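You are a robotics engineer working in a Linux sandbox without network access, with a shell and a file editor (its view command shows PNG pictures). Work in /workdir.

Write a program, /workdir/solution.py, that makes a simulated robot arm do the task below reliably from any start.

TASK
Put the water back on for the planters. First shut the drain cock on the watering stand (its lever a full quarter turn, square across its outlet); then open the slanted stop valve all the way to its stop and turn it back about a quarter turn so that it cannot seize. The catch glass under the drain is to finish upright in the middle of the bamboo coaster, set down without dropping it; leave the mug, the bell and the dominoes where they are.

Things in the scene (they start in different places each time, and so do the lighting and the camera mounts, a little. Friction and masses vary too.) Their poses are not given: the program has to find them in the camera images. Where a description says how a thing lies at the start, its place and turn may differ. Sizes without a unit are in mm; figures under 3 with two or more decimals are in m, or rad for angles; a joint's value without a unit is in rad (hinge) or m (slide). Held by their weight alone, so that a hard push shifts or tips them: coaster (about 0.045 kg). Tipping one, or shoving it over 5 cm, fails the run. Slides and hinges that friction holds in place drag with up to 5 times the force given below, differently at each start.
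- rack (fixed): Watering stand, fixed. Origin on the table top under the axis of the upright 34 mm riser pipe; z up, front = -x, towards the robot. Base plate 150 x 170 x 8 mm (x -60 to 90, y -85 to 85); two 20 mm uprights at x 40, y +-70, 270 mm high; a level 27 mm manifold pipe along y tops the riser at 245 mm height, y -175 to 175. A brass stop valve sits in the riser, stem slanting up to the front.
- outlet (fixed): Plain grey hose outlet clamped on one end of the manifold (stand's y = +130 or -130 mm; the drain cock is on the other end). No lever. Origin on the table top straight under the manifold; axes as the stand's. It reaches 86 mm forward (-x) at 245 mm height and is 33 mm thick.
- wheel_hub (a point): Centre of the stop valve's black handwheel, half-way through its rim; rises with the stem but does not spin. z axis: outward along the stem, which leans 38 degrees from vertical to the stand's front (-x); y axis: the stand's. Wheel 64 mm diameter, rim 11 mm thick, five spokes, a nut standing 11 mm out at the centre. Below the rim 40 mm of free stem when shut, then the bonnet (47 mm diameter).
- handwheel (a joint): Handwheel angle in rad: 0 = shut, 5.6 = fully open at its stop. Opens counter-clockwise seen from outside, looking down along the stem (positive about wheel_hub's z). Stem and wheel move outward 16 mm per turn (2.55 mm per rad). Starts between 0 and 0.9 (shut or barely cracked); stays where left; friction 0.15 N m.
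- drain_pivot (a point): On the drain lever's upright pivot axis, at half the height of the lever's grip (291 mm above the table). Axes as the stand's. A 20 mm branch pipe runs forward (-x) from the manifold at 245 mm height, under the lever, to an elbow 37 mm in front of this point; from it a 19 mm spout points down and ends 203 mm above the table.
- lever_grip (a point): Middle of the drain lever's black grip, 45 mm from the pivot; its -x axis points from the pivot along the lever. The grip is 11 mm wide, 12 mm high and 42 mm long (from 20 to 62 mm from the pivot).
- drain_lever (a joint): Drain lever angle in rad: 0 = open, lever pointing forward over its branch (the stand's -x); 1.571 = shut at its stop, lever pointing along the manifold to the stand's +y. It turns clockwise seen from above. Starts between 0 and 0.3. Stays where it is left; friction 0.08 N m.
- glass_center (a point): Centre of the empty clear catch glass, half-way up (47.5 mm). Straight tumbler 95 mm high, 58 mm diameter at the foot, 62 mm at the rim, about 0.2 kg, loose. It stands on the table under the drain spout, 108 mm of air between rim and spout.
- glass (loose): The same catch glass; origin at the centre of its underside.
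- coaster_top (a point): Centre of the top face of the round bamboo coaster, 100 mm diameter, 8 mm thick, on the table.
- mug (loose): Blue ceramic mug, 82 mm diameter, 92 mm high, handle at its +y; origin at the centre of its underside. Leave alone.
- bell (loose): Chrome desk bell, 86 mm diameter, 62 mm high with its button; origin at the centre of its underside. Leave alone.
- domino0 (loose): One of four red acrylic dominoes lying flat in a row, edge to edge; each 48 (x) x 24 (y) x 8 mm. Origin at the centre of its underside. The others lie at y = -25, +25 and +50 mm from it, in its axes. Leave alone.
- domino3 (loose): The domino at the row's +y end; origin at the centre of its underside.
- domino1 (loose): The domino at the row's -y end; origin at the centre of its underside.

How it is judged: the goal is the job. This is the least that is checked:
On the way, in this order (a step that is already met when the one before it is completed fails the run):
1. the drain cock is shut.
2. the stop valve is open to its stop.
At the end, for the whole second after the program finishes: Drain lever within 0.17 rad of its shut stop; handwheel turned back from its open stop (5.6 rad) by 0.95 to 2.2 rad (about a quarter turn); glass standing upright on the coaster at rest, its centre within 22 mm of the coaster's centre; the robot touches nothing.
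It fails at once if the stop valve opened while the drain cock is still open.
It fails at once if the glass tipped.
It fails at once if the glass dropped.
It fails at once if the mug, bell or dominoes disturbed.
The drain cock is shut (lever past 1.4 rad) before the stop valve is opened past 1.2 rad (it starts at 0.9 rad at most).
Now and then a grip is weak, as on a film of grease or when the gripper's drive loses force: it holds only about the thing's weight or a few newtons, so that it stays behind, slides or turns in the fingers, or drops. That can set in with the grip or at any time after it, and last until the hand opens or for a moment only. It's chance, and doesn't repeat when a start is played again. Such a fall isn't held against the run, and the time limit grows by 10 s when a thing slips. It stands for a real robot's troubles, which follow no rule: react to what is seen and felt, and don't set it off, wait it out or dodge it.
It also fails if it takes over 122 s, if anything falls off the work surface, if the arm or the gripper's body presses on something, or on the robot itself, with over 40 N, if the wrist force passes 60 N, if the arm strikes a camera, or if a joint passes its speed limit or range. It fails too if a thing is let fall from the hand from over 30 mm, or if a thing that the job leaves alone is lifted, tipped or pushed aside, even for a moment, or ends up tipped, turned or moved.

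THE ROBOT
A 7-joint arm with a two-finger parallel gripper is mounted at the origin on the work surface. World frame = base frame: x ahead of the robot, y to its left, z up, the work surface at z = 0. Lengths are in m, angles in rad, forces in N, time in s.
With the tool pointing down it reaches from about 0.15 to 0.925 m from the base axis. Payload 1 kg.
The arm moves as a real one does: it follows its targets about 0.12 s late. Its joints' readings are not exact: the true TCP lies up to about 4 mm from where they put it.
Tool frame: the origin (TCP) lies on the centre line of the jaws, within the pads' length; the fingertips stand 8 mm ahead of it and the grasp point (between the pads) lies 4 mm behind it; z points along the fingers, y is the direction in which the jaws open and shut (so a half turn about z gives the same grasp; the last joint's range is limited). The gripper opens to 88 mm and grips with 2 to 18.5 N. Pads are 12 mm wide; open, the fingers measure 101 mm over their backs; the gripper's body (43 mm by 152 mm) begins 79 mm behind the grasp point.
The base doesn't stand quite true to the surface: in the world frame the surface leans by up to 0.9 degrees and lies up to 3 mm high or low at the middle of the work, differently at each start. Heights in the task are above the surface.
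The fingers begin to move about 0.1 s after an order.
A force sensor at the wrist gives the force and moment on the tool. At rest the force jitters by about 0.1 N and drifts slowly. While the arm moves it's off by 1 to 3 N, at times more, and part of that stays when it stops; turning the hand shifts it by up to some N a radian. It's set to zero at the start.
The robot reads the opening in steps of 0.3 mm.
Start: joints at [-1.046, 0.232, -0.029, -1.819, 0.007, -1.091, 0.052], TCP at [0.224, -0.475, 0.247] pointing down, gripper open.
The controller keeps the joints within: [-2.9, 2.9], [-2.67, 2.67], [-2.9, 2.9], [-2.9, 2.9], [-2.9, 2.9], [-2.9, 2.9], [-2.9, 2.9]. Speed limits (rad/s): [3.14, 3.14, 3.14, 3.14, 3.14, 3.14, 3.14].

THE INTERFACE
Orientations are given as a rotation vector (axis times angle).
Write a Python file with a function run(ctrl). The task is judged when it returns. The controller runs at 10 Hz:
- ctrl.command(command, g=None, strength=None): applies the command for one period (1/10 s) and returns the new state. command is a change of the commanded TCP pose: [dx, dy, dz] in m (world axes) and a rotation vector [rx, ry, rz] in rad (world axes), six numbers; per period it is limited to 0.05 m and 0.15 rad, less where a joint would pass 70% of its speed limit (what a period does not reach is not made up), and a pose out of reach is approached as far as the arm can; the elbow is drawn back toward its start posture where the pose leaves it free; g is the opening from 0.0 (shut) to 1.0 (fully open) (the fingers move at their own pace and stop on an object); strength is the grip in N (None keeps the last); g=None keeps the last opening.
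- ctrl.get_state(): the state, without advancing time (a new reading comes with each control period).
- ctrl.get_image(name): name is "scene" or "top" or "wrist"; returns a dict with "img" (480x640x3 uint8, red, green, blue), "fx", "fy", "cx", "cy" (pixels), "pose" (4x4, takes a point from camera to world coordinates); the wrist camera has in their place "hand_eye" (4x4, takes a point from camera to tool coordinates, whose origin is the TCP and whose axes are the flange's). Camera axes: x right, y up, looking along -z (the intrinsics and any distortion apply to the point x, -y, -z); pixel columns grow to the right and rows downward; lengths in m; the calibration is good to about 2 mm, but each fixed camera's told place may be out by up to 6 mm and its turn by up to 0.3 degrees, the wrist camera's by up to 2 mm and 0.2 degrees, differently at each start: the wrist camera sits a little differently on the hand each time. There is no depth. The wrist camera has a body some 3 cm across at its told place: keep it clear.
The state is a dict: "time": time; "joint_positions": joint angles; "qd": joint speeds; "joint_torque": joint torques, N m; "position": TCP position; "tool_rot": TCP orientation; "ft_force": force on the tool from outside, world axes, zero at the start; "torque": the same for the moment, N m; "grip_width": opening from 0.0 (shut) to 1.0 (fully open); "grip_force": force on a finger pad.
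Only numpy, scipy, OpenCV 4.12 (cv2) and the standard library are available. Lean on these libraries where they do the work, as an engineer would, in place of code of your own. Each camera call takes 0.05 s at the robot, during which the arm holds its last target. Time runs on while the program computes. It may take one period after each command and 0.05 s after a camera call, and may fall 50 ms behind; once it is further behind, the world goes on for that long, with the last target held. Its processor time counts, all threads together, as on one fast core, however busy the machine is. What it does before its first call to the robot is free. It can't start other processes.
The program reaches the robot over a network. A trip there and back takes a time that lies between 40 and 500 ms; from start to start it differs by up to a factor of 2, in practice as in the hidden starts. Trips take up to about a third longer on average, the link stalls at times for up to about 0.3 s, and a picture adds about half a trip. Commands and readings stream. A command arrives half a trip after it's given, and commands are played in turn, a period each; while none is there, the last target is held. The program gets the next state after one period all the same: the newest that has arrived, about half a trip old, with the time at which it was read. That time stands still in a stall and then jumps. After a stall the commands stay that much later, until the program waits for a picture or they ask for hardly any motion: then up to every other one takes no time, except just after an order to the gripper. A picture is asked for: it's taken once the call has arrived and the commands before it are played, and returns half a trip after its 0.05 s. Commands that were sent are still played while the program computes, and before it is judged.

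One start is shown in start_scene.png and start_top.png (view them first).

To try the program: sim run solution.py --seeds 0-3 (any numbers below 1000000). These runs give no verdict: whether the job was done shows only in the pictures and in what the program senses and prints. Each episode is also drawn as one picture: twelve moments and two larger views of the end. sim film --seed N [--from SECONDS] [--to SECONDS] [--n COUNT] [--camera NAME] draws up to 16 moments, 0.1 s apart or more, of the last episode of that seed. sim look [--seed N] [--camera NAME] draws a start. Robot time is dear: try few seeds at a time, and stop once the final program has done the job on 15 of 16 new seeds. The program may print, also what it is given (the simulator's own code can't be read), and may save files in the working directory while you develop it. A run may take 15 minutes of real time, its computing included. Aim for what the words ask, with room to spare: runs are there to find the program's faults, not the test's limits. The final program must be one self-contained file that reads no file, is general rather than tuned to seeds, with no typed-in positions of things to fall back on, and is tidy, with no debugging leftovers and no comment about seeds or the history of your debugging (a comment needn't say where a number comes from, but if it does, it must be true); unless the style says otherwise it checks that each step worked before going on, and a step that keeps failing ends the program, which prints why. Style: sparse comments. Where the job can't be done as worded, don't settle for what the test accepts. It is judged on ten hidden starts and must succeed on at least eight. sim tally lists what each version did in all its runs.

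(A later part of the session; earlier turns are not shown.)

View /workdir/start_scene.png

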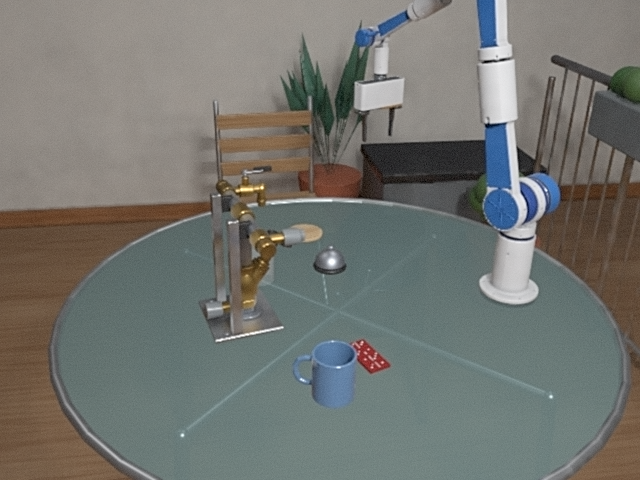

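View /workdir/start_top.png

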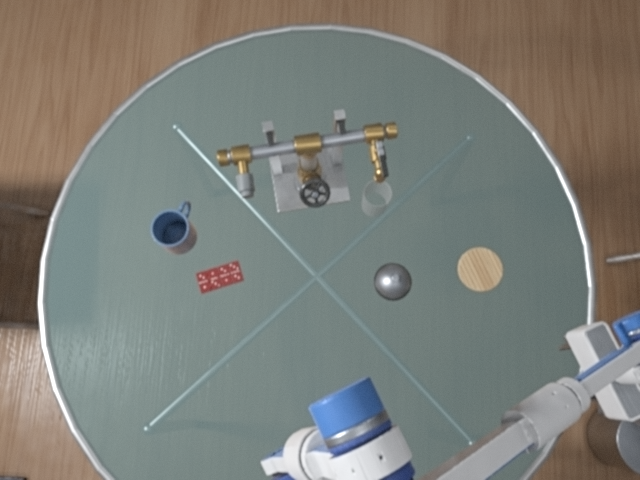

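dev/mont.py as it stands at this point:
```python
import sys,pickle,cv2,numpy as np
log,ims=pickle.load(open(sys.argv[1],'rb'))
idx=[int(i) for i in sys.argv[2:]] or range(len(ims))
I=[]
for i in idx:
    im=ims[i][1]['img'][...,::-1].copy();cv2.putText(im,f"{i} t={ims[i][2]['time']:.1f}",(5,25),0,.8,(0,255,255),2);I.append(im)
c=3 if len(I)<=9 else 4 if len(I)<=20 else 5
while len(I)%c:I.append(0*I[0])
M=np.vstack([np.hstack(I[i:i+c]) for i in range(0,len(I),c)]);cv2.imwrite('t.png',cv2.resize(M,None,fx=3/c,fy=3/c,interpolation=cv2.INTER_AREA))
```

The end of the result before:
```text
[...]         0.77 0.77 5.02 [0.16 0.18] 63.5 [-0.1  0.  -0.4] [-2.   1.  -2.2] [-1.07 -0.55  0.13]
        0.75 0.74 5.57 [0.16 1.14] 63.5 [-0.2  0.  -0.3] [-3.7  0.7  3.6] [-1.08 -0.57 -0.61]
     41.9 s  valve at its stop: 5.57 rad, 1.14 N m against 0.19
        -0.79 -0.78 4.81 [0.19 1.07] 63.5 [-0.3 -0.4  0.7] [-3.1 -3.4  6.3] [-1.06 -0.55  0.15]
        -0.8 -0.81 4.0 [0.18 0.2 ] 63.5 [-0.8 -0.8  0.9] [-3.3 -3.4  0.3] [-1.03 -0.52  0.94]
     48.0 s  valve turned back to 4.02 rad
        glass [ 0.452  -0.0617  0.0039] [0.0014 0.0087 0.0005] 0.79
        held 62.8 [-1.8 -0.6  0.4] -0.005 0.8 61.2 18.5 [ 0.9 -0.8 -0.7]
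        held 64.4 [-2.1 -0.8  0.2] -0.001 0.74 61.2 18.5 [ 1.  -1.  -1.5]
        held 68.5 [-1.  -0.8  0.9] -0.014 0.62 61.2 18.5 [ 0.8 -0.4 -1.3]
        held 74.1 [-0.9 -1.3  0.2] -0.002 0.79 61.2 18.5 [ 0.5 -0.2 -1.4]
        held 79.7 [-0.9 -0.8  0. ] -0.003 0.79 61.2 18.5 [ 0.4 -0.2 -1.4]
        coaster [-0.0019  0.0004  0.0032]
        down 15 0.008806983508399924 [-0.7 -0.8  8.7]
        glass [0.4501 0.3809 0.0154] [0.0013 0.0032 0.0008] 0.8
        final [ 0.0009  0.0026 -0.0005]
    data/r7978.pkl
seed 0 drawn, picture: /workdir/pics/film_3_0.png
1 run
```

```bash
cd /workdir; python3 - <<'E'
import pickle,numpy as np
log,ims=pickle.load(open('data/r7978.pkl','rb'))
print(len(ims),[round(i[2]['time'],1) for i in ims])
# timeline: M moving cmd, . zero
s='';
for k,(c,g,st) in enumerate(log):
    for i in ims:
        if i[3]==k:s+='[%.0f]'%i[2]['time']
    s+='M' if np.abs(c).max()>1e-5 else 'g' if g else '.'
print(s)
E
python3 dev/mont.py data/r7978.pkl 16 17 18 19 20 21 22 23 
```

View /workdir/t.png

View /workdir/pics/film_3_0.png

```text
23 [0.3, 0.6, 5.7, 14.2, 19.3, 23.1, 26.4, 28.8, 31.0, 35.7, 38.4, 40.1, 41.9, 43.8, 45.6, 48.0, 58.3, 62.8, 64.4, 68.5, 74.1, 79.7, 85.2]
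[0][1]MMMMMMMMMMMMMMMMMMMM.........................[6]MMMMMMMM.....MMMMMMMMMMMMMMMMMMMMMMMMMMMMMM.MMMMMMMMMMMMMMMMMMMMMMMMMMMMMM.....[14]MMMMMMMMMMMMMMMMMMMMMM.........................[19]MMMMMM...............MMMMMMM.....[23]MM.ggggg..MMMMMMMMMMMMMMMMM[26]MMMMMMMMMMMMMMMMM[29]MMMMMMMMMMMMMMMMM[31]ggggg..MMMMMMMMMMMMMMMMMMMMMMMMMMM.......[36]MM.ggggg.MMMMMMMMMMMMMM[38]MMMMMMMMMMMM..[40]MMMMMMMMMMM.MM[42]MMMMMMMMMMMMMM[44]MMMMMMMMMMMMMM[46]ggggg..MMMMMMMM.....[48]MMMMMMMMMMMMMMMMMMMMMMMMMMMMMMMMMM.........................MM..............MMMMMMMMMMMMMM.....[58]MMMMMM.....MMMMMMMMMMMM.....gggggggggg.[63]MMMMMMM.....[64]MMMMMMMMMMMMMMMMMMMMMMMM............[69]MMMMMMMMMMMMMMMMMMMMMMMMMMM.........................[74]MMMMMMMMMMMMMMMMMMMMMMMM.........................[80]MM.......MMMMMMMMMMMMMMMM.....ggggg...MMMMMMMM.....
Traceback (most recent call last):
  File "/workdir/dev/mont.py", line 6, in <module>
    im=ims[i][1]['img'][...,::-1].copy();cv2.putText(im,f"{i} t={ims[i][2]['time']:.1f}",(5,25),0,.8,(0,255,255),2);I.append(im)
       ~~~^^^
IndexError: list index out of range
```

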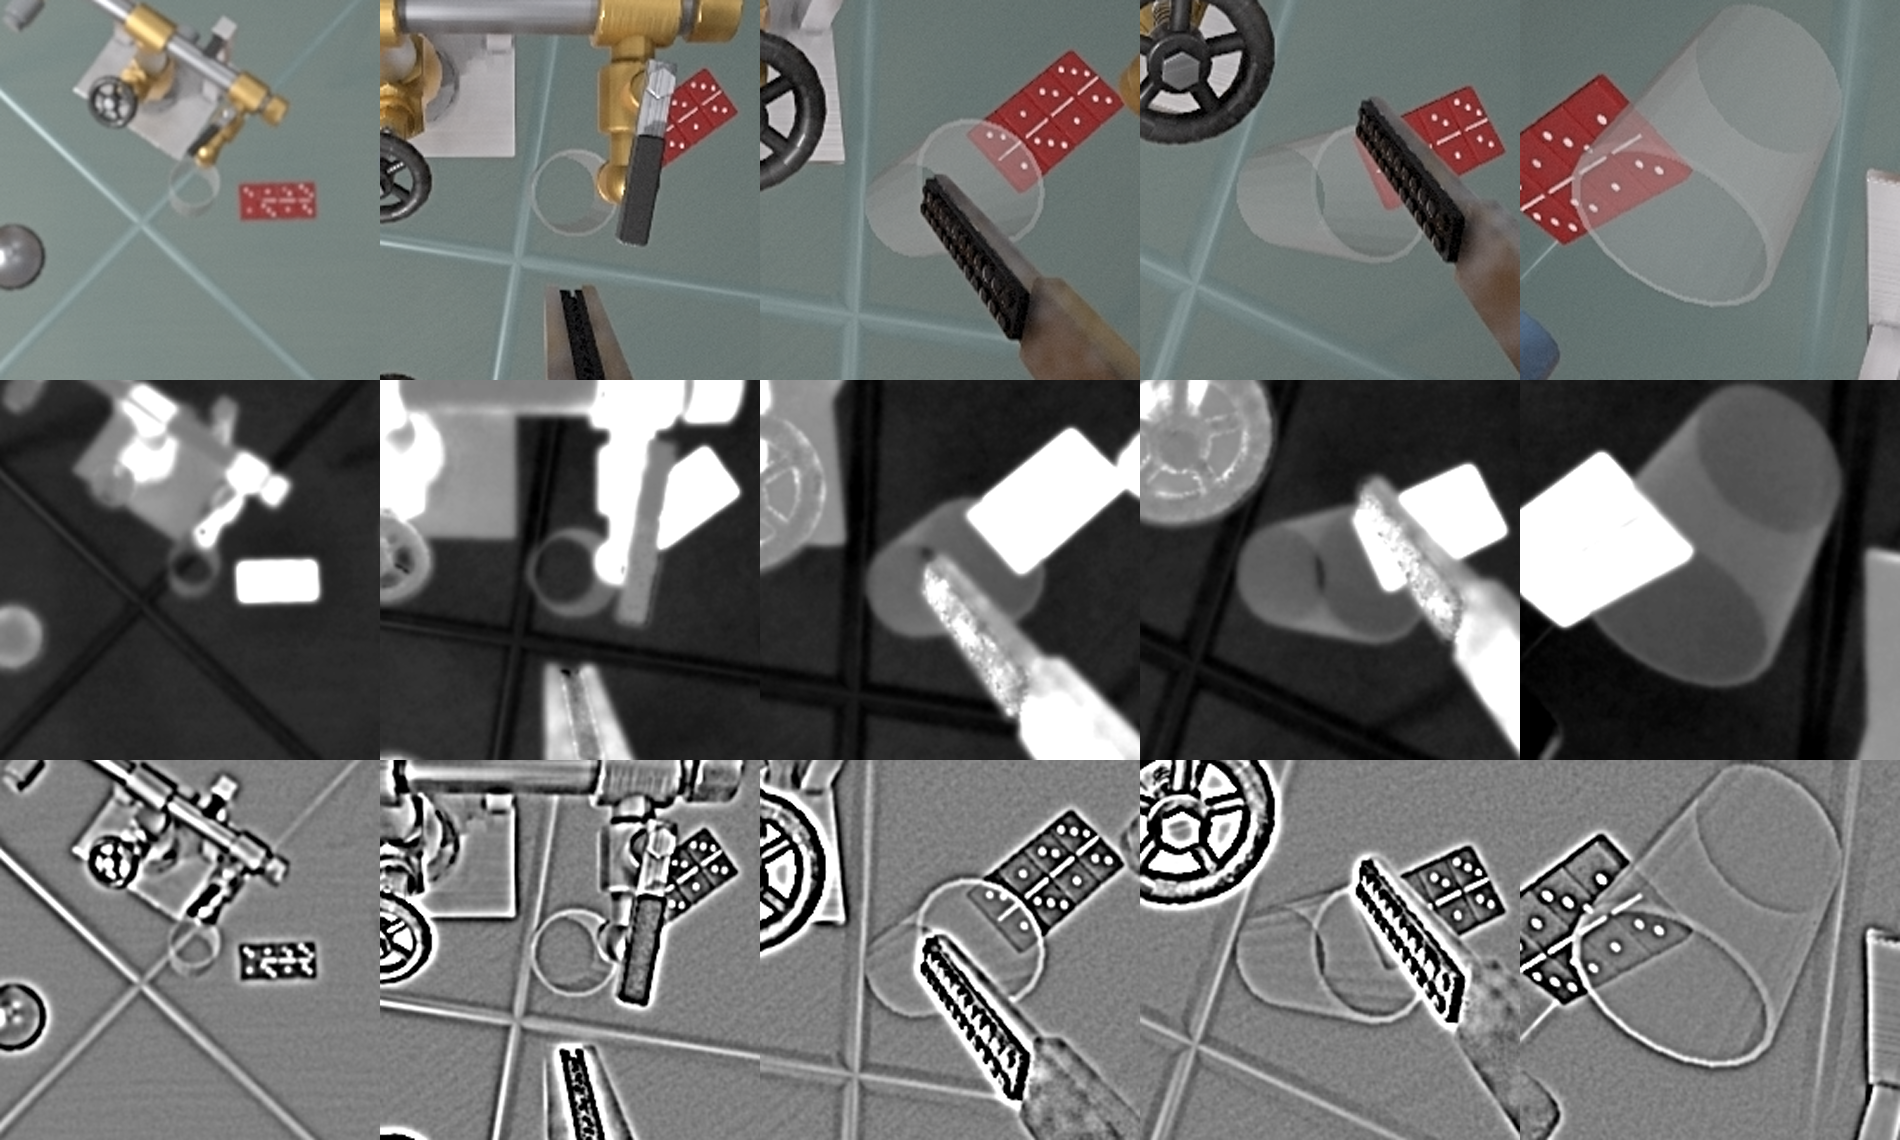

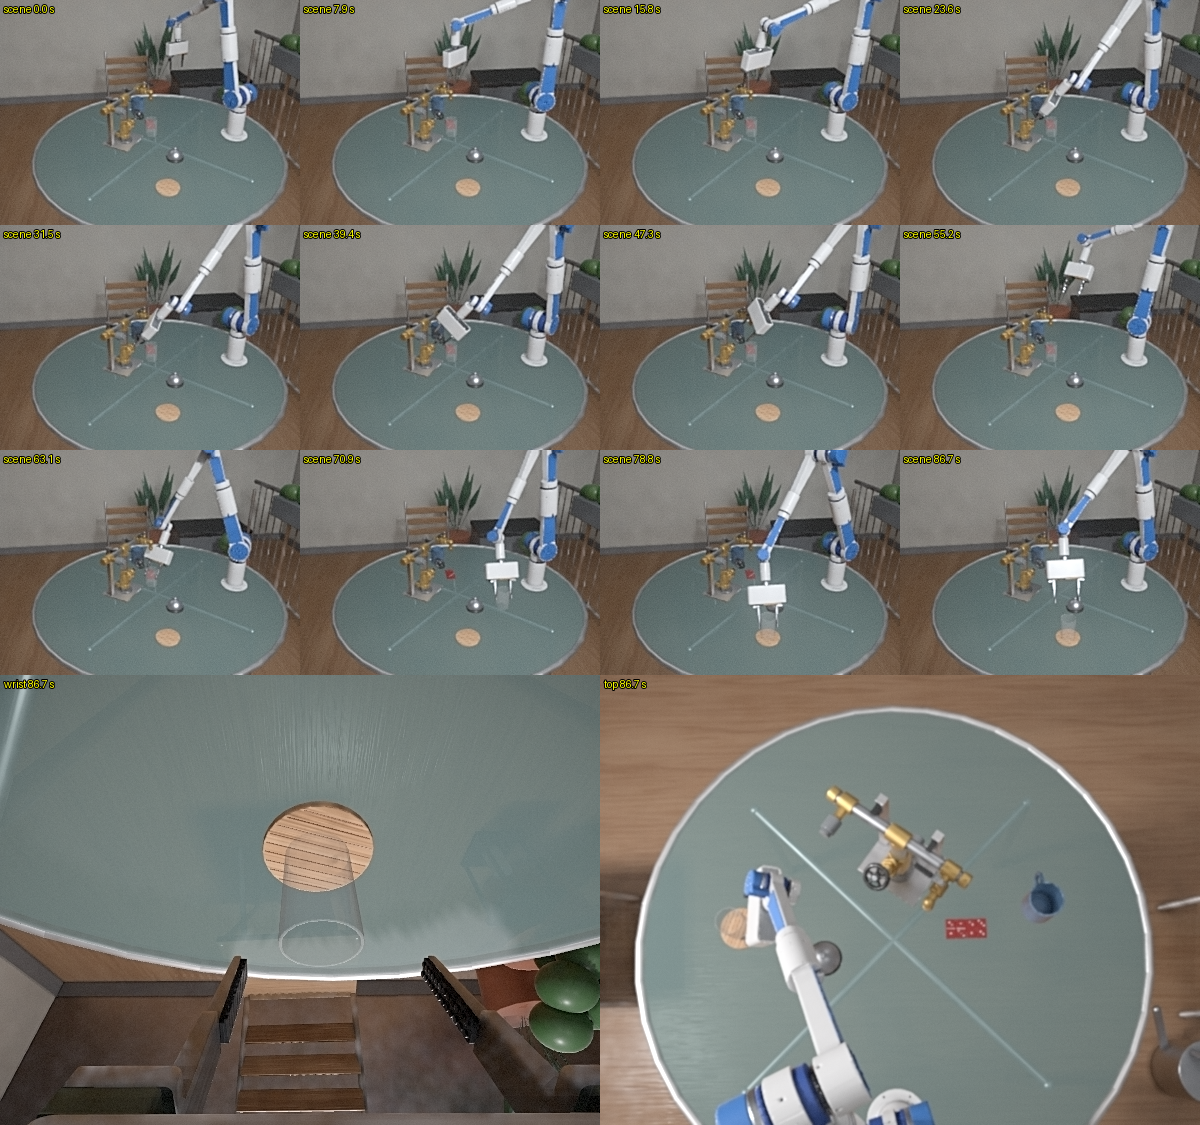

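```bash
cd /workdir; python3 dev/mont.py data/r7978.pkl 16 17 18 19 20 21; python3 - <<'E'
import pickle,numpy as np
from scipy.spatial.transform import Rotation as Rot
np.set_printoptions(precision=2,suppress=True,linewidth=150)
log,ims=pickle.load(open('data/r7978.pkl','rb'))
p=np.array(ims[0][2]['position']);R=Rot.from_rotvec(ims[0][2]['tool_rot'])
for k,(c,g,s) in enumerate(log):
    p=p+c[:3];R=Rot.from_rotvec(c[3:])*R
    if 16.5<s['time']<18.5 or 51<s['time']<55.5 or 62<s['time']<68 or 80<s['time']<83: print(round(s['time'],2),'M' if np.abs(c).max()>1e-5 else '.',(s['position']-p)*1e3,round((Rot.from_rotvec(s['tool_rot'])*R.inv()).magnitude(),3),s['ft_force'],s['torque'],round(s['grip_width']*88,1),round(s['grip_force'],1),np.abs(s['qd']).max().round(2))
E
```

View /workdir/t.png

```text
16.56 . [-4.77  2.98 23.88] 0.058 [-0.96 -0.4  -1.1 ] [ 0.13  0.18 -0.01] 88.1 0.0 1.3
16.68 . [-1.45  1.22  7.88] 0.017 [-0.66  0.44 -0.48] [ 0.13  0.18 -0.  ] 88.1 0.0 0.7
16.78 . [-0.17  0.68  2.41] 0.003 [-0.59 -0.1  -0.78] [ 0.13  0.2  -0.01] 88.1 0.0 0.19
16.85 . [0.56 0.64 2.21] 0.003 [-0.27 -0.12 -0.45] [ 0.12  0.17 -0.01] 88.1 0.0 0.1
16.98 . [0.59 0.04 1.75] 0.003 [-0.17 -0.16 -0.39] [ 0.11  0.18 -0.01] 88.1 0.0 0.09
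17.07 . [ 0.25 -0.28  1.14] 0.002 [-0.32 -0.16 -0.45] [0.12 0.18 0.  ] 88.1 0.0 0.08
17.18 . [-0.14 -0.55  0.49] 0.001 [-0.4  -0.06 -0.45] [ 0.13  0.2  -0.01] 88.1 0.0 0.08
17.29 . [-0.35 -0.69  0.08] 0.001 [-0.47 -0.41 -0.57] [ 0.12  0.17 -0.01] 88.1 0.0 0.07
17.38 . [-0.15 -0.58  0.18] 0.001 [-0.28 -0.31 -0.62] [ 0.12  0.17 -0.  ] 88.1 0.0 0.07
17.49 . [ 0.01 -0.51  0.28] 0.001 [-0.42 -0.32 -0.66] [0.12 0.19 0.  ] 88.1 0.0 0.06
17.59 . [ 0.07 -0.48  0.31] 0.001 [-0.38 -0.14 -0.68] [ 0.12  0.19 -0.01] 88.1 0.0 0.06
17.69 . [ 0.11 -0.49  0.33] 0.001 [-0.44 -0.27 -0.78] [ 0.11  0.2  -0.  ] 88.1 0.0 0.07
17.78 . [ 0.13 -0.49  0.35] 0.001 [-0.47 -0.32 -0.68] [ 0.11  0.18 -0.02] 88.1 0.0 0.06
17.88 . [ 0.15 -0.49  0.36] 0.001 [-0.56 -0.26 -0.69] [ 0.11  0.19 -0.01] 88.1 0.0 0.06
17.99 . [ 0.15 -0.49  0.36] 0.001 [-0.44 -0.2  -0.62] [ 0.12  0.18 -0.01] 88.1 0.0 0.06
18.08 . [ 0.16 -0.5   0.37] 0.001 [-0.43 -0.29 -0.81] [ 0.12  0.19 -0.01] 88.1 0.0 0.06
18.19 . [ 0.16 -0.49  0.37] 0.001 [-0.52 -0.3  -0.58] [ 0.11  0.19 -0.02] 88.1 0.0 0.06
18.29 . [ 0.17 -0.49  0.37] 0.001 [-0.43 -0.21 -0.7 ] [ 0.11  0.19 -0.01] 88.1 0.0 0.05
18.37 . [ 0.16 -0.49  0.37] 0.001 [-0.56 -0.31 -0.65] [ 0.11  0.18 -0.02] 88.1 0.0 0.05
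18.48 . [ 0.17 -0.49  0.38] 0.001 [-0.53 -0.32 -0.74] [ 0.1   0.19 -0.  ] 88.1 0.0 0.05
51.03 M [24.92 34.17  0.06] 0.403 [0.34 0.27 0.41] [-0.06 -0.04  0.01] 88.1 0.0 0.56
51.12 M [26.04 35.7   0.24] 0.421 [-0.56 -0.19  0.75] [-0.09 -0.04 -0.01] 88.1 0.0 0.55
51.2 M [27.23 37.29  0.39] 0.44 [ 1.29 -0.34  0.73] [-0.09 -0.05 -0.  ] 88.1 0.0 0.54
51.32 M [26.15 35.66  0.22] 0.422 [ 1.02 -0.68  1.48] [-0.1  -0.04 -0.  ] 88.1 0.0 0.52
51.43 M [24.98 34.01  0.09] 0.405 [1.32 0.46 0.02] [-0.13 -0.03 -0.  ] 88.1 0.0 0.52
51.51 M [26.71 36.4   0.33] 0.432 [ 0.98 -0.17 -0.34] [-0.13 -0.03 -0.01] 88.1 0.0 0.51
51.62 M [26.23 35.56  0.23] 0.424 [0.9  0.02 0.  ] [-0.14 -0.   -0.03] 88.1 0.0 0.5
51.73 M [25.05 33.94  0.1 ] 0.406 [ 0.11 -0.33  0.53] [-0.15 -0.   -0.03] 88.1 0.0 0.5
51.83 M [22.8  30.71 -0.19] 0.37 [ 0.75 -1.32  0.65] [-0.15  0.02 -0.02] 88.1 0.0 0.5
51.92 M [18.87 25.06 -0.77] 0.307 [-0.09 -0.07 -0.29] [-0.16  0.03 -0.04] 88.1 0.0 0.5
52.02 . [11.93 15.5  -1.67] 0.199 [ 0.8  -0.72  0.49] [-0.16  0.06 -0.03] 88.1 0.0 0.47
52.13 . [ 5.27  6.86 -2.43] 0.102 [ 0.79 -0.87  1.18] [-0.16  0.07 -0.03] 88.1 0.0 0.33
52.22 . [ 1.43  1.66 -2.8 ] 0.051 [ 0.78 -0.63  0.68] [-0.16  0.08 -0.  ] 88.1 0.0 0.24
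52.33 . [-0.27 -1.07 -3.  ] 0.026 [ 0.77 -1.08  0.65] [-0.16  0.08 -0.03] 88.1 0.0 0.17
52.43 . [ 0.14 -1.25 -3.11] 0.023 [ 0.82 -1.13  0.73] [-0.14  0.08 -0.02] 88.1 0.0 0.15
52.52 . [ 0.33 -1.29 -3.24] 0.022 [ 0.93 -1.31  0.63] [-0.16  0.08 -0.01] 88.1 0.0 0.15
52.63 . [ 0.4  -1.46 -3.31] 0.021 [ 1.08 -1.19  0.61] [-0.16  0.07 -0.02] 88.1 0.0 0.14
52.73 . [ 0.28 -1.41 -3.28] 0.022 [ 1.   -1.05  0.39] [-0.15  0.07 -0.03] 88.1 0.0 0.13
52.83 . [ 0.19 -1.39 -3.25] 0.022 [ 1.07 -1.11  0.59] [-0.14  0.06 -0.02] 88.1 0.0 0.13
52.92 . [ 0.13 -1.38 -3.23] 0.022 [ 1.01 -1.16  0.55] [-0.16  0.07 -0.03] 88.1 0.0 0.12
53.02 . [ 0.08 -1.38 -3.22] 0.022 [ 1.   -1.17  0.62] [-0.15  0.08 -0.03] 88.1 0.0 0.12
53.13 . [ 0.06 -1.37 -3.22] 0.022 [ 1.08 -1.26  0.55] [-0.14  0.08 -0.03] 88.1 0.0 0.11
53.2 . [ 0.06 -1.37 -3.22] 0.022 [ 1.02 -1.21  0.46] [-0.15  0.08 -0.02] 88.1 0.0 0.11
53.33 . [ 0.05 -1.36 -3.22] 0.022 [ 0.99 -1.15  0.66] [-0.15  0.07 -0.02] 88.1 0.0 0.11
53.41 . [ 0.04 -1.35 -3.22] 0.022 [ 1.1  -0.97  0.62] [-0.16  0.07 -0.03] 88.1 0.0 0.1
53.52 . [ 0.04 -1.35 -3.22] 0.022 [ 1.27 -1.14  0.65] [-0.14  0.07 -0.02] 88.1 0.0 0.1
53.62 . [ 0.04 -1.35 -3.21] 0.022 [ 1.21 -1.16  0.6 ] [-0.15  0.08 -0.03] 88.1 0.0 0.09
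53.73 . [ 0.04 -1.35 -3.21] 0.022 [ 1.13 -1.06  0.64] [-0.14  0.07 -0.02] 88.1 0.0 0.09
53.83 . [ 0.04 -1.35 -3.21] 0.022 [ 1.1  -1.24  0.49] [-0.15  0.08 -0.04] 88.1 0.0 0.08
53.93 . [ 0.04 -1.35 -3.22] 0.022 [ 0.98 -1.18  0.58] [-0.15  0.08 -0.03] 88.1 0.0 0.08
54.03 . [ 0.04 -1.35 -3.21] 0.022 [ 1.04 -1.03  0.58] [-0.15  0.07 -0.01] 88.1 0.0 0.08
54.13 . [ 0.04 -1.35 -3.22] 0.022 [ 1.   -1.11  0.57] [-0.15  0.07 -0.02] 88.1 0.0 0.07
54.23 . [ 0.04 -1.34 -3.21] 0.022 [ 1.1  -1.2   0.74] [-0.16  0.09 -0.03] 88.1 0.0 0.07
54.33 . [ 0.04 -1.34 -3.21] 0.022 [ 1.13 -1.06  0.52] [-0.15  0.07 -0.02] 88.1 0.0 0.07
54.42 . [ 0.04 -1.35 -3.22] 0.022 [ 0.99 -1.1   0.67] [-0.14  0.07 -0.03] 88.1 0.0 0.07
54.52 M [ 0.06 -2.02 -4.82] 0.033 [ 1.01 -1.15  0.61] [-0.15  0.08 -0.03] 88.1 0.0 0.06
54.63 M [ 0.08 -2.71 -6.42] 0.043 [ 1.01 -1.08  0.6 ] [-0.14  0.09 -0.03] 88.1 0.0 0.06
54.73 . [ 0.08 -2.7  -6.42] 0.043 [ 1.01 -1.07  0.55] [-0.16  0.08 -0.04] 88.1 0.0 0.06
54.83 . [ 0.04 -2.28 -5.78] 0.039 [ 1.17 -1.28  0.64] [-0.15  0.09 -0.03] 88.1 0.0 0.07
54.93 . [-0.07 -1.56 -4.12] 0.028 [ 1.18 -0.95  0.27] [-0.14  0.08 -0.01] 88.1 0.0 0.08
55.03 . [-0.18 -1.19 -3.13] 0.023 [ 0.73 -0.79  0.56] [-0.13  0.09 -0.02] 88.1 0.0 0.05
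55.1 . [-0.1  -1.22 -3.04] 0.022 [ 0.91 -1.12  0.29] [-0.14  0.07 -0.02] 88.1 0.0 0.04
55.23 . [ 0.03 -1.33 -3.22] 0.022 [ 0.94 -1.01  0.46] [-0.14  0.1  -0.02] 88.1 0.0 0.04
55.33 . [ 0.09 -1.41 -3.32] 0.022 [ 0.9  -1.12  0.56] [-0.14  0.09 -0.03] 88.1 0.0 0.04
55.42 . [ 0.12 -1.46 -3.28] 0.021 [ 0.9  -0.99  0.55] [-0.14  0.08 -0.03] 88.1 0.0 0.04
62.01 . [-0.23 -0.94 -3.39] 0.022 [ 1.17 -0.84  0.66] [-0.13  0.07 -0.03] 66.2 0.0 0.0
62.11 . [-0.06 -1.   -3.33] 0.022 [ 0.7  -0.83  1.03] [-0.11  0.09 -0.02] 61.2 18.6 0.02
62.21 . [-0.01 -1.01 -3.32] 0.022 [ 1.06 -0.95  0.68] [-0.1   0.12 -0.03] 61.2 18.5 0.0
62.31 . [-0.02 -1.01 -3.33] 0.022 [ 1.02 -0.99  0.39] [-0.13  0.12 -0.03] 61.2 18.5 0.0
62.41 . [-0.1  -1.16 -3.33] 0.022 [ 0.97 -0.84  0.31] [-0.11  0.13 -0.02] 61.2 18.5 0.01
62.92 M [-0.11 -1.75 -4.63] 0.021 [ 0.64 -0.97 -0.42] [-0.19  0.19 -0.01] 61.2 18.5 0.0
63.02 M [-0.07 -1.7  -7.29] 0.021 [ 0.8  -1.15 -0.53] [-0.2   0.19 -0.02] 61.2 18.5 0.0
63.11 M [ -0.04  -1.62 -11.28] 0.021 [ 0.9  -1.2  -0.63] [-0.23  0.19 -0.02] 61.2 18.5 0.01
63.21 M [ -0.12  -1.38 -15.21] 0.022 [ 1.02 -1.07 -0.8 ] [-0.23  0.17 -0.03] 61.2 18.5 0.05
63.32 M [ -0.59  -1.11 -17.93] 0.024 [ 1.03 -1.03 -1.92] [-0.27  0.22 -0.02] 61.2 18.5 0.11
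63.41 M [ -0.53  -1.11 -17.5 ] 0.024 [ 1.02 -0.95 -1.65] [-0.28  0.22 -0.03] 61.2 18.5 0.15
63.48 M [ -0.25  -1.2  -15.59] 0.023 [ 1.05 -0.46 -1.23] [-0.27  0.22 -0.01] 61.2 18.5 0.17
63.62 . [ 0.   -1.28 -9.85] 0.022 [ 1.18 -1.2  -1.82] [-0.27  0.21 -0.02] 61.2 18.5 0.16
63.73 . [ 0.11 -1.32 -6.07] 0.021 [ 1.38 -1.02 -1.79] [-0.26  0.22 -0.01] 61.2 18.5 0.11
63.83 . [ 0.13 -1.32 -3.99] 0.021 [ 1.14 -0.85 -1.6 ] [-0.25  0.2  -0.02] 61.2 18.5 0.06
63.88 . [ 0.12 -1.33 -3.44] 0.021 [ 1.08 -1.02 -1.62] [-0.26  0.2  -0.02] 61.2 18.5 0.03
64.02 . [-0.01 -1.3  -3.29] 0.022 [ 1.03 -0.85 -1.52] [-0.26  0.21 -0.02] 61.2 18.5 0.01
64.51 M [ 3.25 -1.71 -3.31] 0.022 [ 1.06 -1.06 -1.26] [-0.26  0.21 -0.02] 61.2 18.5 0.0
64.62 M [ 9.88 -2.35 -3.3 ] 0.022 [ 1.04 -1.16 -1.44] [-0.27  0.22 -0.02] 61.2 18.5 0.0
64.71 M [19.82 -3.34 -3.26] 0.022 [ 1.26 -1.11 -1.63] [-0.27  0.22 -0.01] 61.2 18.5 0.01
64.81 M [29.22 -6.15 -2.6 ] 0.02 [ 1.65 -1.22 -1.14] [-0.27  0.17 -0.04] 61.2 18.5 0.06
64.92 M [ 32.66 -10.44  -2.64] 0.02 [ 1.25 -1.23 -1.02] [-0.28  0.18 -0.03] 61.2 18.5 0.14
65.03 M [ 30.94 -14.92  -2.92] 0.022 [ 0.89 -0.89 -1.49] [-0.25  0.2  -0.03] 61.2 18.5 0.2
65.12 M [ 29.03 -20.17  -3.05] 0.022 [ 0.75 -1.14 -1.72] [-0.28  0.22 -0.03] 61.2 18.5 0.21
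65.2 M [ 28.29 -24.33  -3.01] 0.022 [ 1.12 -1.71 -1.29] [-0.28  0.22 -0.02] 61.2 18.5 0.21
65.33 M [ 24.91 -25.89  -3.06] 0.02 [ 1.17 -1.75 -0.63] [-0.26  0.22 -0.03] 61.2 18.5 0.2
65.42 M [ 24.94 -27.71  -3.1 ] 0.02 [ 1.5 -1.5 -2.2] [-0.28  0.22 -0.02] 61.2 18.5 0.2
65.53 M [ 24.3  -27.02  -3.12] 0.02 [ 1.73 -1.49 -0.82] [-0.27  0.22 -0.02] 61.2 18.5 0.2
65.57 M [ 28.47 -30.86  -3.11] 0.02 [ 1.12 -1.31 -0.64] [-0.26  0.21 -0.01] 61.2 18.5 0.19
65.57 M [ 35.53 -37.93  -3.1 ] 0.018 [ 1.12 -1.31 -0.64] [-0.26  0.21 -0.01] 61.2 18.5 0.19
65.81 M [ 25.69 -27.09  -3.13] 0.019 [ 1.67 -0.69 -0.54] [-0.25  0.22 -0.01] 61.2 18.5 0.17
65.92 M [ 28.3  -29.81  -3.18] 0.053 [ 0.83 -0.92 -1.7 ] [-0.29  0.22 -0.02] 61.2 18.5 0.09
66.03 M [ 30.09 -30.78  -3.  ] 0.121 [ 1.41 -1.61 -1.78] [-0.28  0.19 -0.03] 61.2 18.5 0.17
66.12 M [ 29.76 -30.52  -3.16] 0.176 [ 1.1  -1.15 -2.03] [-0.27  0.22 -0.03] 61.2 18.5 0.18
66.22 M [ 29.45 -29.99  -3.22] 0.222 [ 0.72 -1.19 -1.22] [-0.24  0.21 -0.02] 61.2 18.5 0.14
66.32 M [ 27.79 -28.11  -3.13] 0.261 [ 0.26 -0.47 -1.82] [-0.25  0.21 -0.01] 61.2 18.5 0.2
66.42 M [ 24.84 -25.37  -3.02] 0.272 [ 1.25 -0.8  -1.78] [-0.29  0.2  -0.03] 61.2 18.5 0.35
66.53 M [ 22.09 -22.43  -2.78] 0.283 [ 0.81 -0.81 -1.66] [-0.3   0.18 -0.04] 61.2 18.5 0.32
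66.61 M [ 18.82 -18.6   -2.64] 0.303 [ 1.61 -0.72 -1.31] [-0.3   0.16 -0.01] 61.2 18.5 0.32
66.7 M [ 13.55 -13.89  -2.72] 0.291 [ 1.14 -1.54 -0.48] [-0.3   0.17 -0.01] 61.2 18.5 0.39
66.83 M [ 7.72 -8.71 -2.92] 0.229 [ 0.85 -0.18 -1.14] [-0.31  0.13 -0.02] 61.2 18.5 0.43
66.92 . [ 4.66 -5.66 -2.87] 0.166 [ 0.74  0.47 -1.07] [-0.33  0.09 -0.01] 61.2 18.5 0.43
67.03 . [ 1.98 -3.22 -2.87] 0.093 [ 1.09 -0.69 -1.39] [-0.33  0.08 -0.02] 61.2 18.5 0.39
67.11 . [ 0.89 -2.06 -2.88] 0.047 [ 1.22 -0.4  -1.77] [-0.35  0.07 -0.01] 61.2 18.5 0.3
67.22 . [ 0.05 -1.15 -2.94] 0.017 [ 0.79 -0.29 -1.03] [-0.34  0.06 -0.02] 61.2 18.5 0.13
67.32 . [-0.1  -1.11 -3.05] 0.019 [ 0.71 -0.58 -1.29] [-0.34  0.06 -0.01] 61.2 18.5 0.04
67.42 . [-0.28 -1.18 -3.13] 0.021 [ 0.91 -0.38 -1.27] [-0.35  0.04 -0.02] 61.2 18.5 0.04
67.51 . [-0.25 -1.26 -3.17] 0.022 [ 0.73 -0.49 -1.51] [-0.34  0.06 -0.01] 61.2 18.5 0.04
67.61 . [-0.22 -1.36 -3.21] 0.022 [ 0.57 -0.45 -1.21] [-0.33  0.03 -0.02] 61.2 18.5 0.03
67.72 . [-0.12 -1.38 -3.23] 0.022 [ 0.77 -0.49 -1.33] [-0.35  0.06 -0.01] 61.2 18.5 0.03
67.82 . [-0.06 -1.37 -3.23] 0.022 [ 0.73 -0.33 -1.48] [-0.34  0.03 -0.01] 61.2 18.5 0.03
67.92 . [-0.03 -1.36 -3.23] 0.022 [ 0.67 -0.34 -1.18] [-0.36  0.04 -0.02] 61.2 18.5 0.03
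67.99 . [-0.01 -1.36 -3.23] 0.022 [ 0.73 -0.5  -1.24] [-0.34  0.04 -0.01] 61.2 18.5 0.03
80.01 . [ 1.08 -2.53 -3.24] 0.022 [ 0.61 -0.16 -1.54] [-0.33 -0.02 -0.01] 61.2 18.5 0.01
80.11 . [ 0.72 -2.15 -3.27] 0.022 [ 0.6 -0.3 -1.5] [-0.34 -0.01 -0.02] 61.2 18.5 0.03
80.2 . [ 0.22 -1.57 -3.2 ] 0.022 [ 0.31 -0.25 -1.43] [-0.34 -0.01 -0.01] 61.2 18.5 0.03
80.31 . [-0.02 -1.3  -3.18] 0.022 [ 0.54 -0.04 -1.39] [-0.33 -0.01 -0.01] 61.2 18.5 0.02
80.4 . [ 0.02 -1.33 -3.19] 0.022 [ 0.65 -0.24 -1.48] [-0.35 -0.01 -0.01] 61.2 18.5 0.02
80.51 . [ 0.07 -1.38 -3.21] 0.022 [ 0.51 -0.28 -1.32] [-0.36  0.   -0.01] 61.2 18.5 0.02
80.6 . [ 0.06 -1.37 -3.21] 0.022 [ 0.65 -0.33 -1.51] [-0.34 -0.02 -0.01] 61.2 18.5 0.02
80.71 M [ 0.05 -1.37 -2.51] 0.022 [ 0.52 -0.21 -1.37] [-0.35 -0.01 -0.01] 61.2 18.5 0.02
80.81 M [ 0.05 -1.37 -1.81] 0.022 [ 0.52 -0.25 -1.27] [-0.35 -0.01 -0.01] 61.2 18.5 0.02
80.9 M [ 0.05 -1.36 -1.13] 0.022 [ 0.4  -0.26 -1.34] [-0.33 -0.01 -0.01] 61.2 18.5 0.02
81.01 M [ 0.15 -1.31 -0.53] 0.021 [ 0.44 -0.28 -1.47] [-0.34 -0.02 -0.  ] 61.2 18.5 0.03
81.11 M [ 0.28 -1.26  0.07] 0.02 [ 0.49 -0.15 -1.28] [-0.35 -0.02 -0.01] 61.2 18.5 0.03
81.2 M [ 0.35 -1.22  0.34] 0.02 [ 0.58 -0.28 -1.28] [-0.34 -0.01 -0.01] 61.2 18.5 0.03
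81.28 M [ 0.28 -1.26  0.18] 0.02 [ 0.5   0.06 -0.98] [-0.35 -0.02 -0.02] 61.2 18.5 0.03
81.4 M [ 0.14 -1.33 -0.38] 0.021 [ 0.71 -0.07 -1.24] [-0.34  0.   -0.01] 61.2 18.5 0.03
81.49 M [ 0.1  -1.34 -0.51] 0.021 [ 0.26 -0.18 -1.09] [-0.33 -0.02 -0.01] 61.2 18.5 0.03
81.6 M [ 0.07 -1.35 -0.7 ] 0.022 [ 0.56 -0.04 -1.07] [-0.34 -0.01  0.  ] 61.2 18.5 0.03
81.7 M [ 0.06 -1.35 -0.75] 0.022 [ 0.27 -0.11 -1.08] [-0.35 -0.01 -0.  ] 61.2 18.5 0.03
81.78 M [ 0.05 -1.35 -0.65] 0.022 [ 0.57 -0.06 -1.12] [-0.34 -0.02 -0.01] 61.2 18.5 0.02
81.9 M [ 0.05 -1.35 -0.78] 0.022 [ 0.49 -0.21 -1.31] [-0.34 -0.02 -0.01] 61.2 18.5 0.02
81.97 M [ 0.04 -1.35 -0.62] 0.022 [ 0.33 -0.21 -1.3 ] [-0.33 -0.01 -0.01] 61.2 18.5 0.02
82.11 M [ 0.37 -1.12 -0.28] 0.021 [ 0.36 -0.76  1.2 ] [-0.18  0.06  0.02] 61.2 18.5 0.02
82.2 M [ 0.64 -0.91  0.1 ] 0.021 [ 0.36 -0.58  2.21] [-0.08  0.07  0.03] 61.2 18.5 0.03
82.3 . [ 0.7  -0.84 -0.61] 0.02 [ 0.56 -0.16  2.39] [-0.05  0.01 -0.03] 60.9 18.5 0.02
82.39 . [ 0.67 -0.92 -1.41] 0.02 [ 0.67 -0.2   2.16] [-0.03  0.   -0.04] 60.9 18.5 0.02
82.5 . [ 0.76 -0.81 -1.64] 0.021 [-0.28 -1.51  6.77] [0.21 0.14 0.05] 60.9 18.4 0.02
82.6 . [ 0.95 -0.55 -1.63] 0.02 [-0.26 -1.34  6.81] [0.22 0.18 0.05] 60.9 18.4 0.02
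82.68 . [ 1.   -0.48 -1.63] 0.02 [-0.12 -1.13  7.29] [0.25 0.18 0.04] 60.9 18.4 0.01
82.79 . [ 1.02 -0.44 -1.64] 0.02 [-0.16 -1.48  7.63] [0.28 0.2  0.07] 60.9 18.4 0.01
82.89 . [ 1.05 -0.41 -1.64] 0.02 [-0.38 -1.4   7.88] [0.28 0.19 0.07] 60.9 18.4 0.01
```

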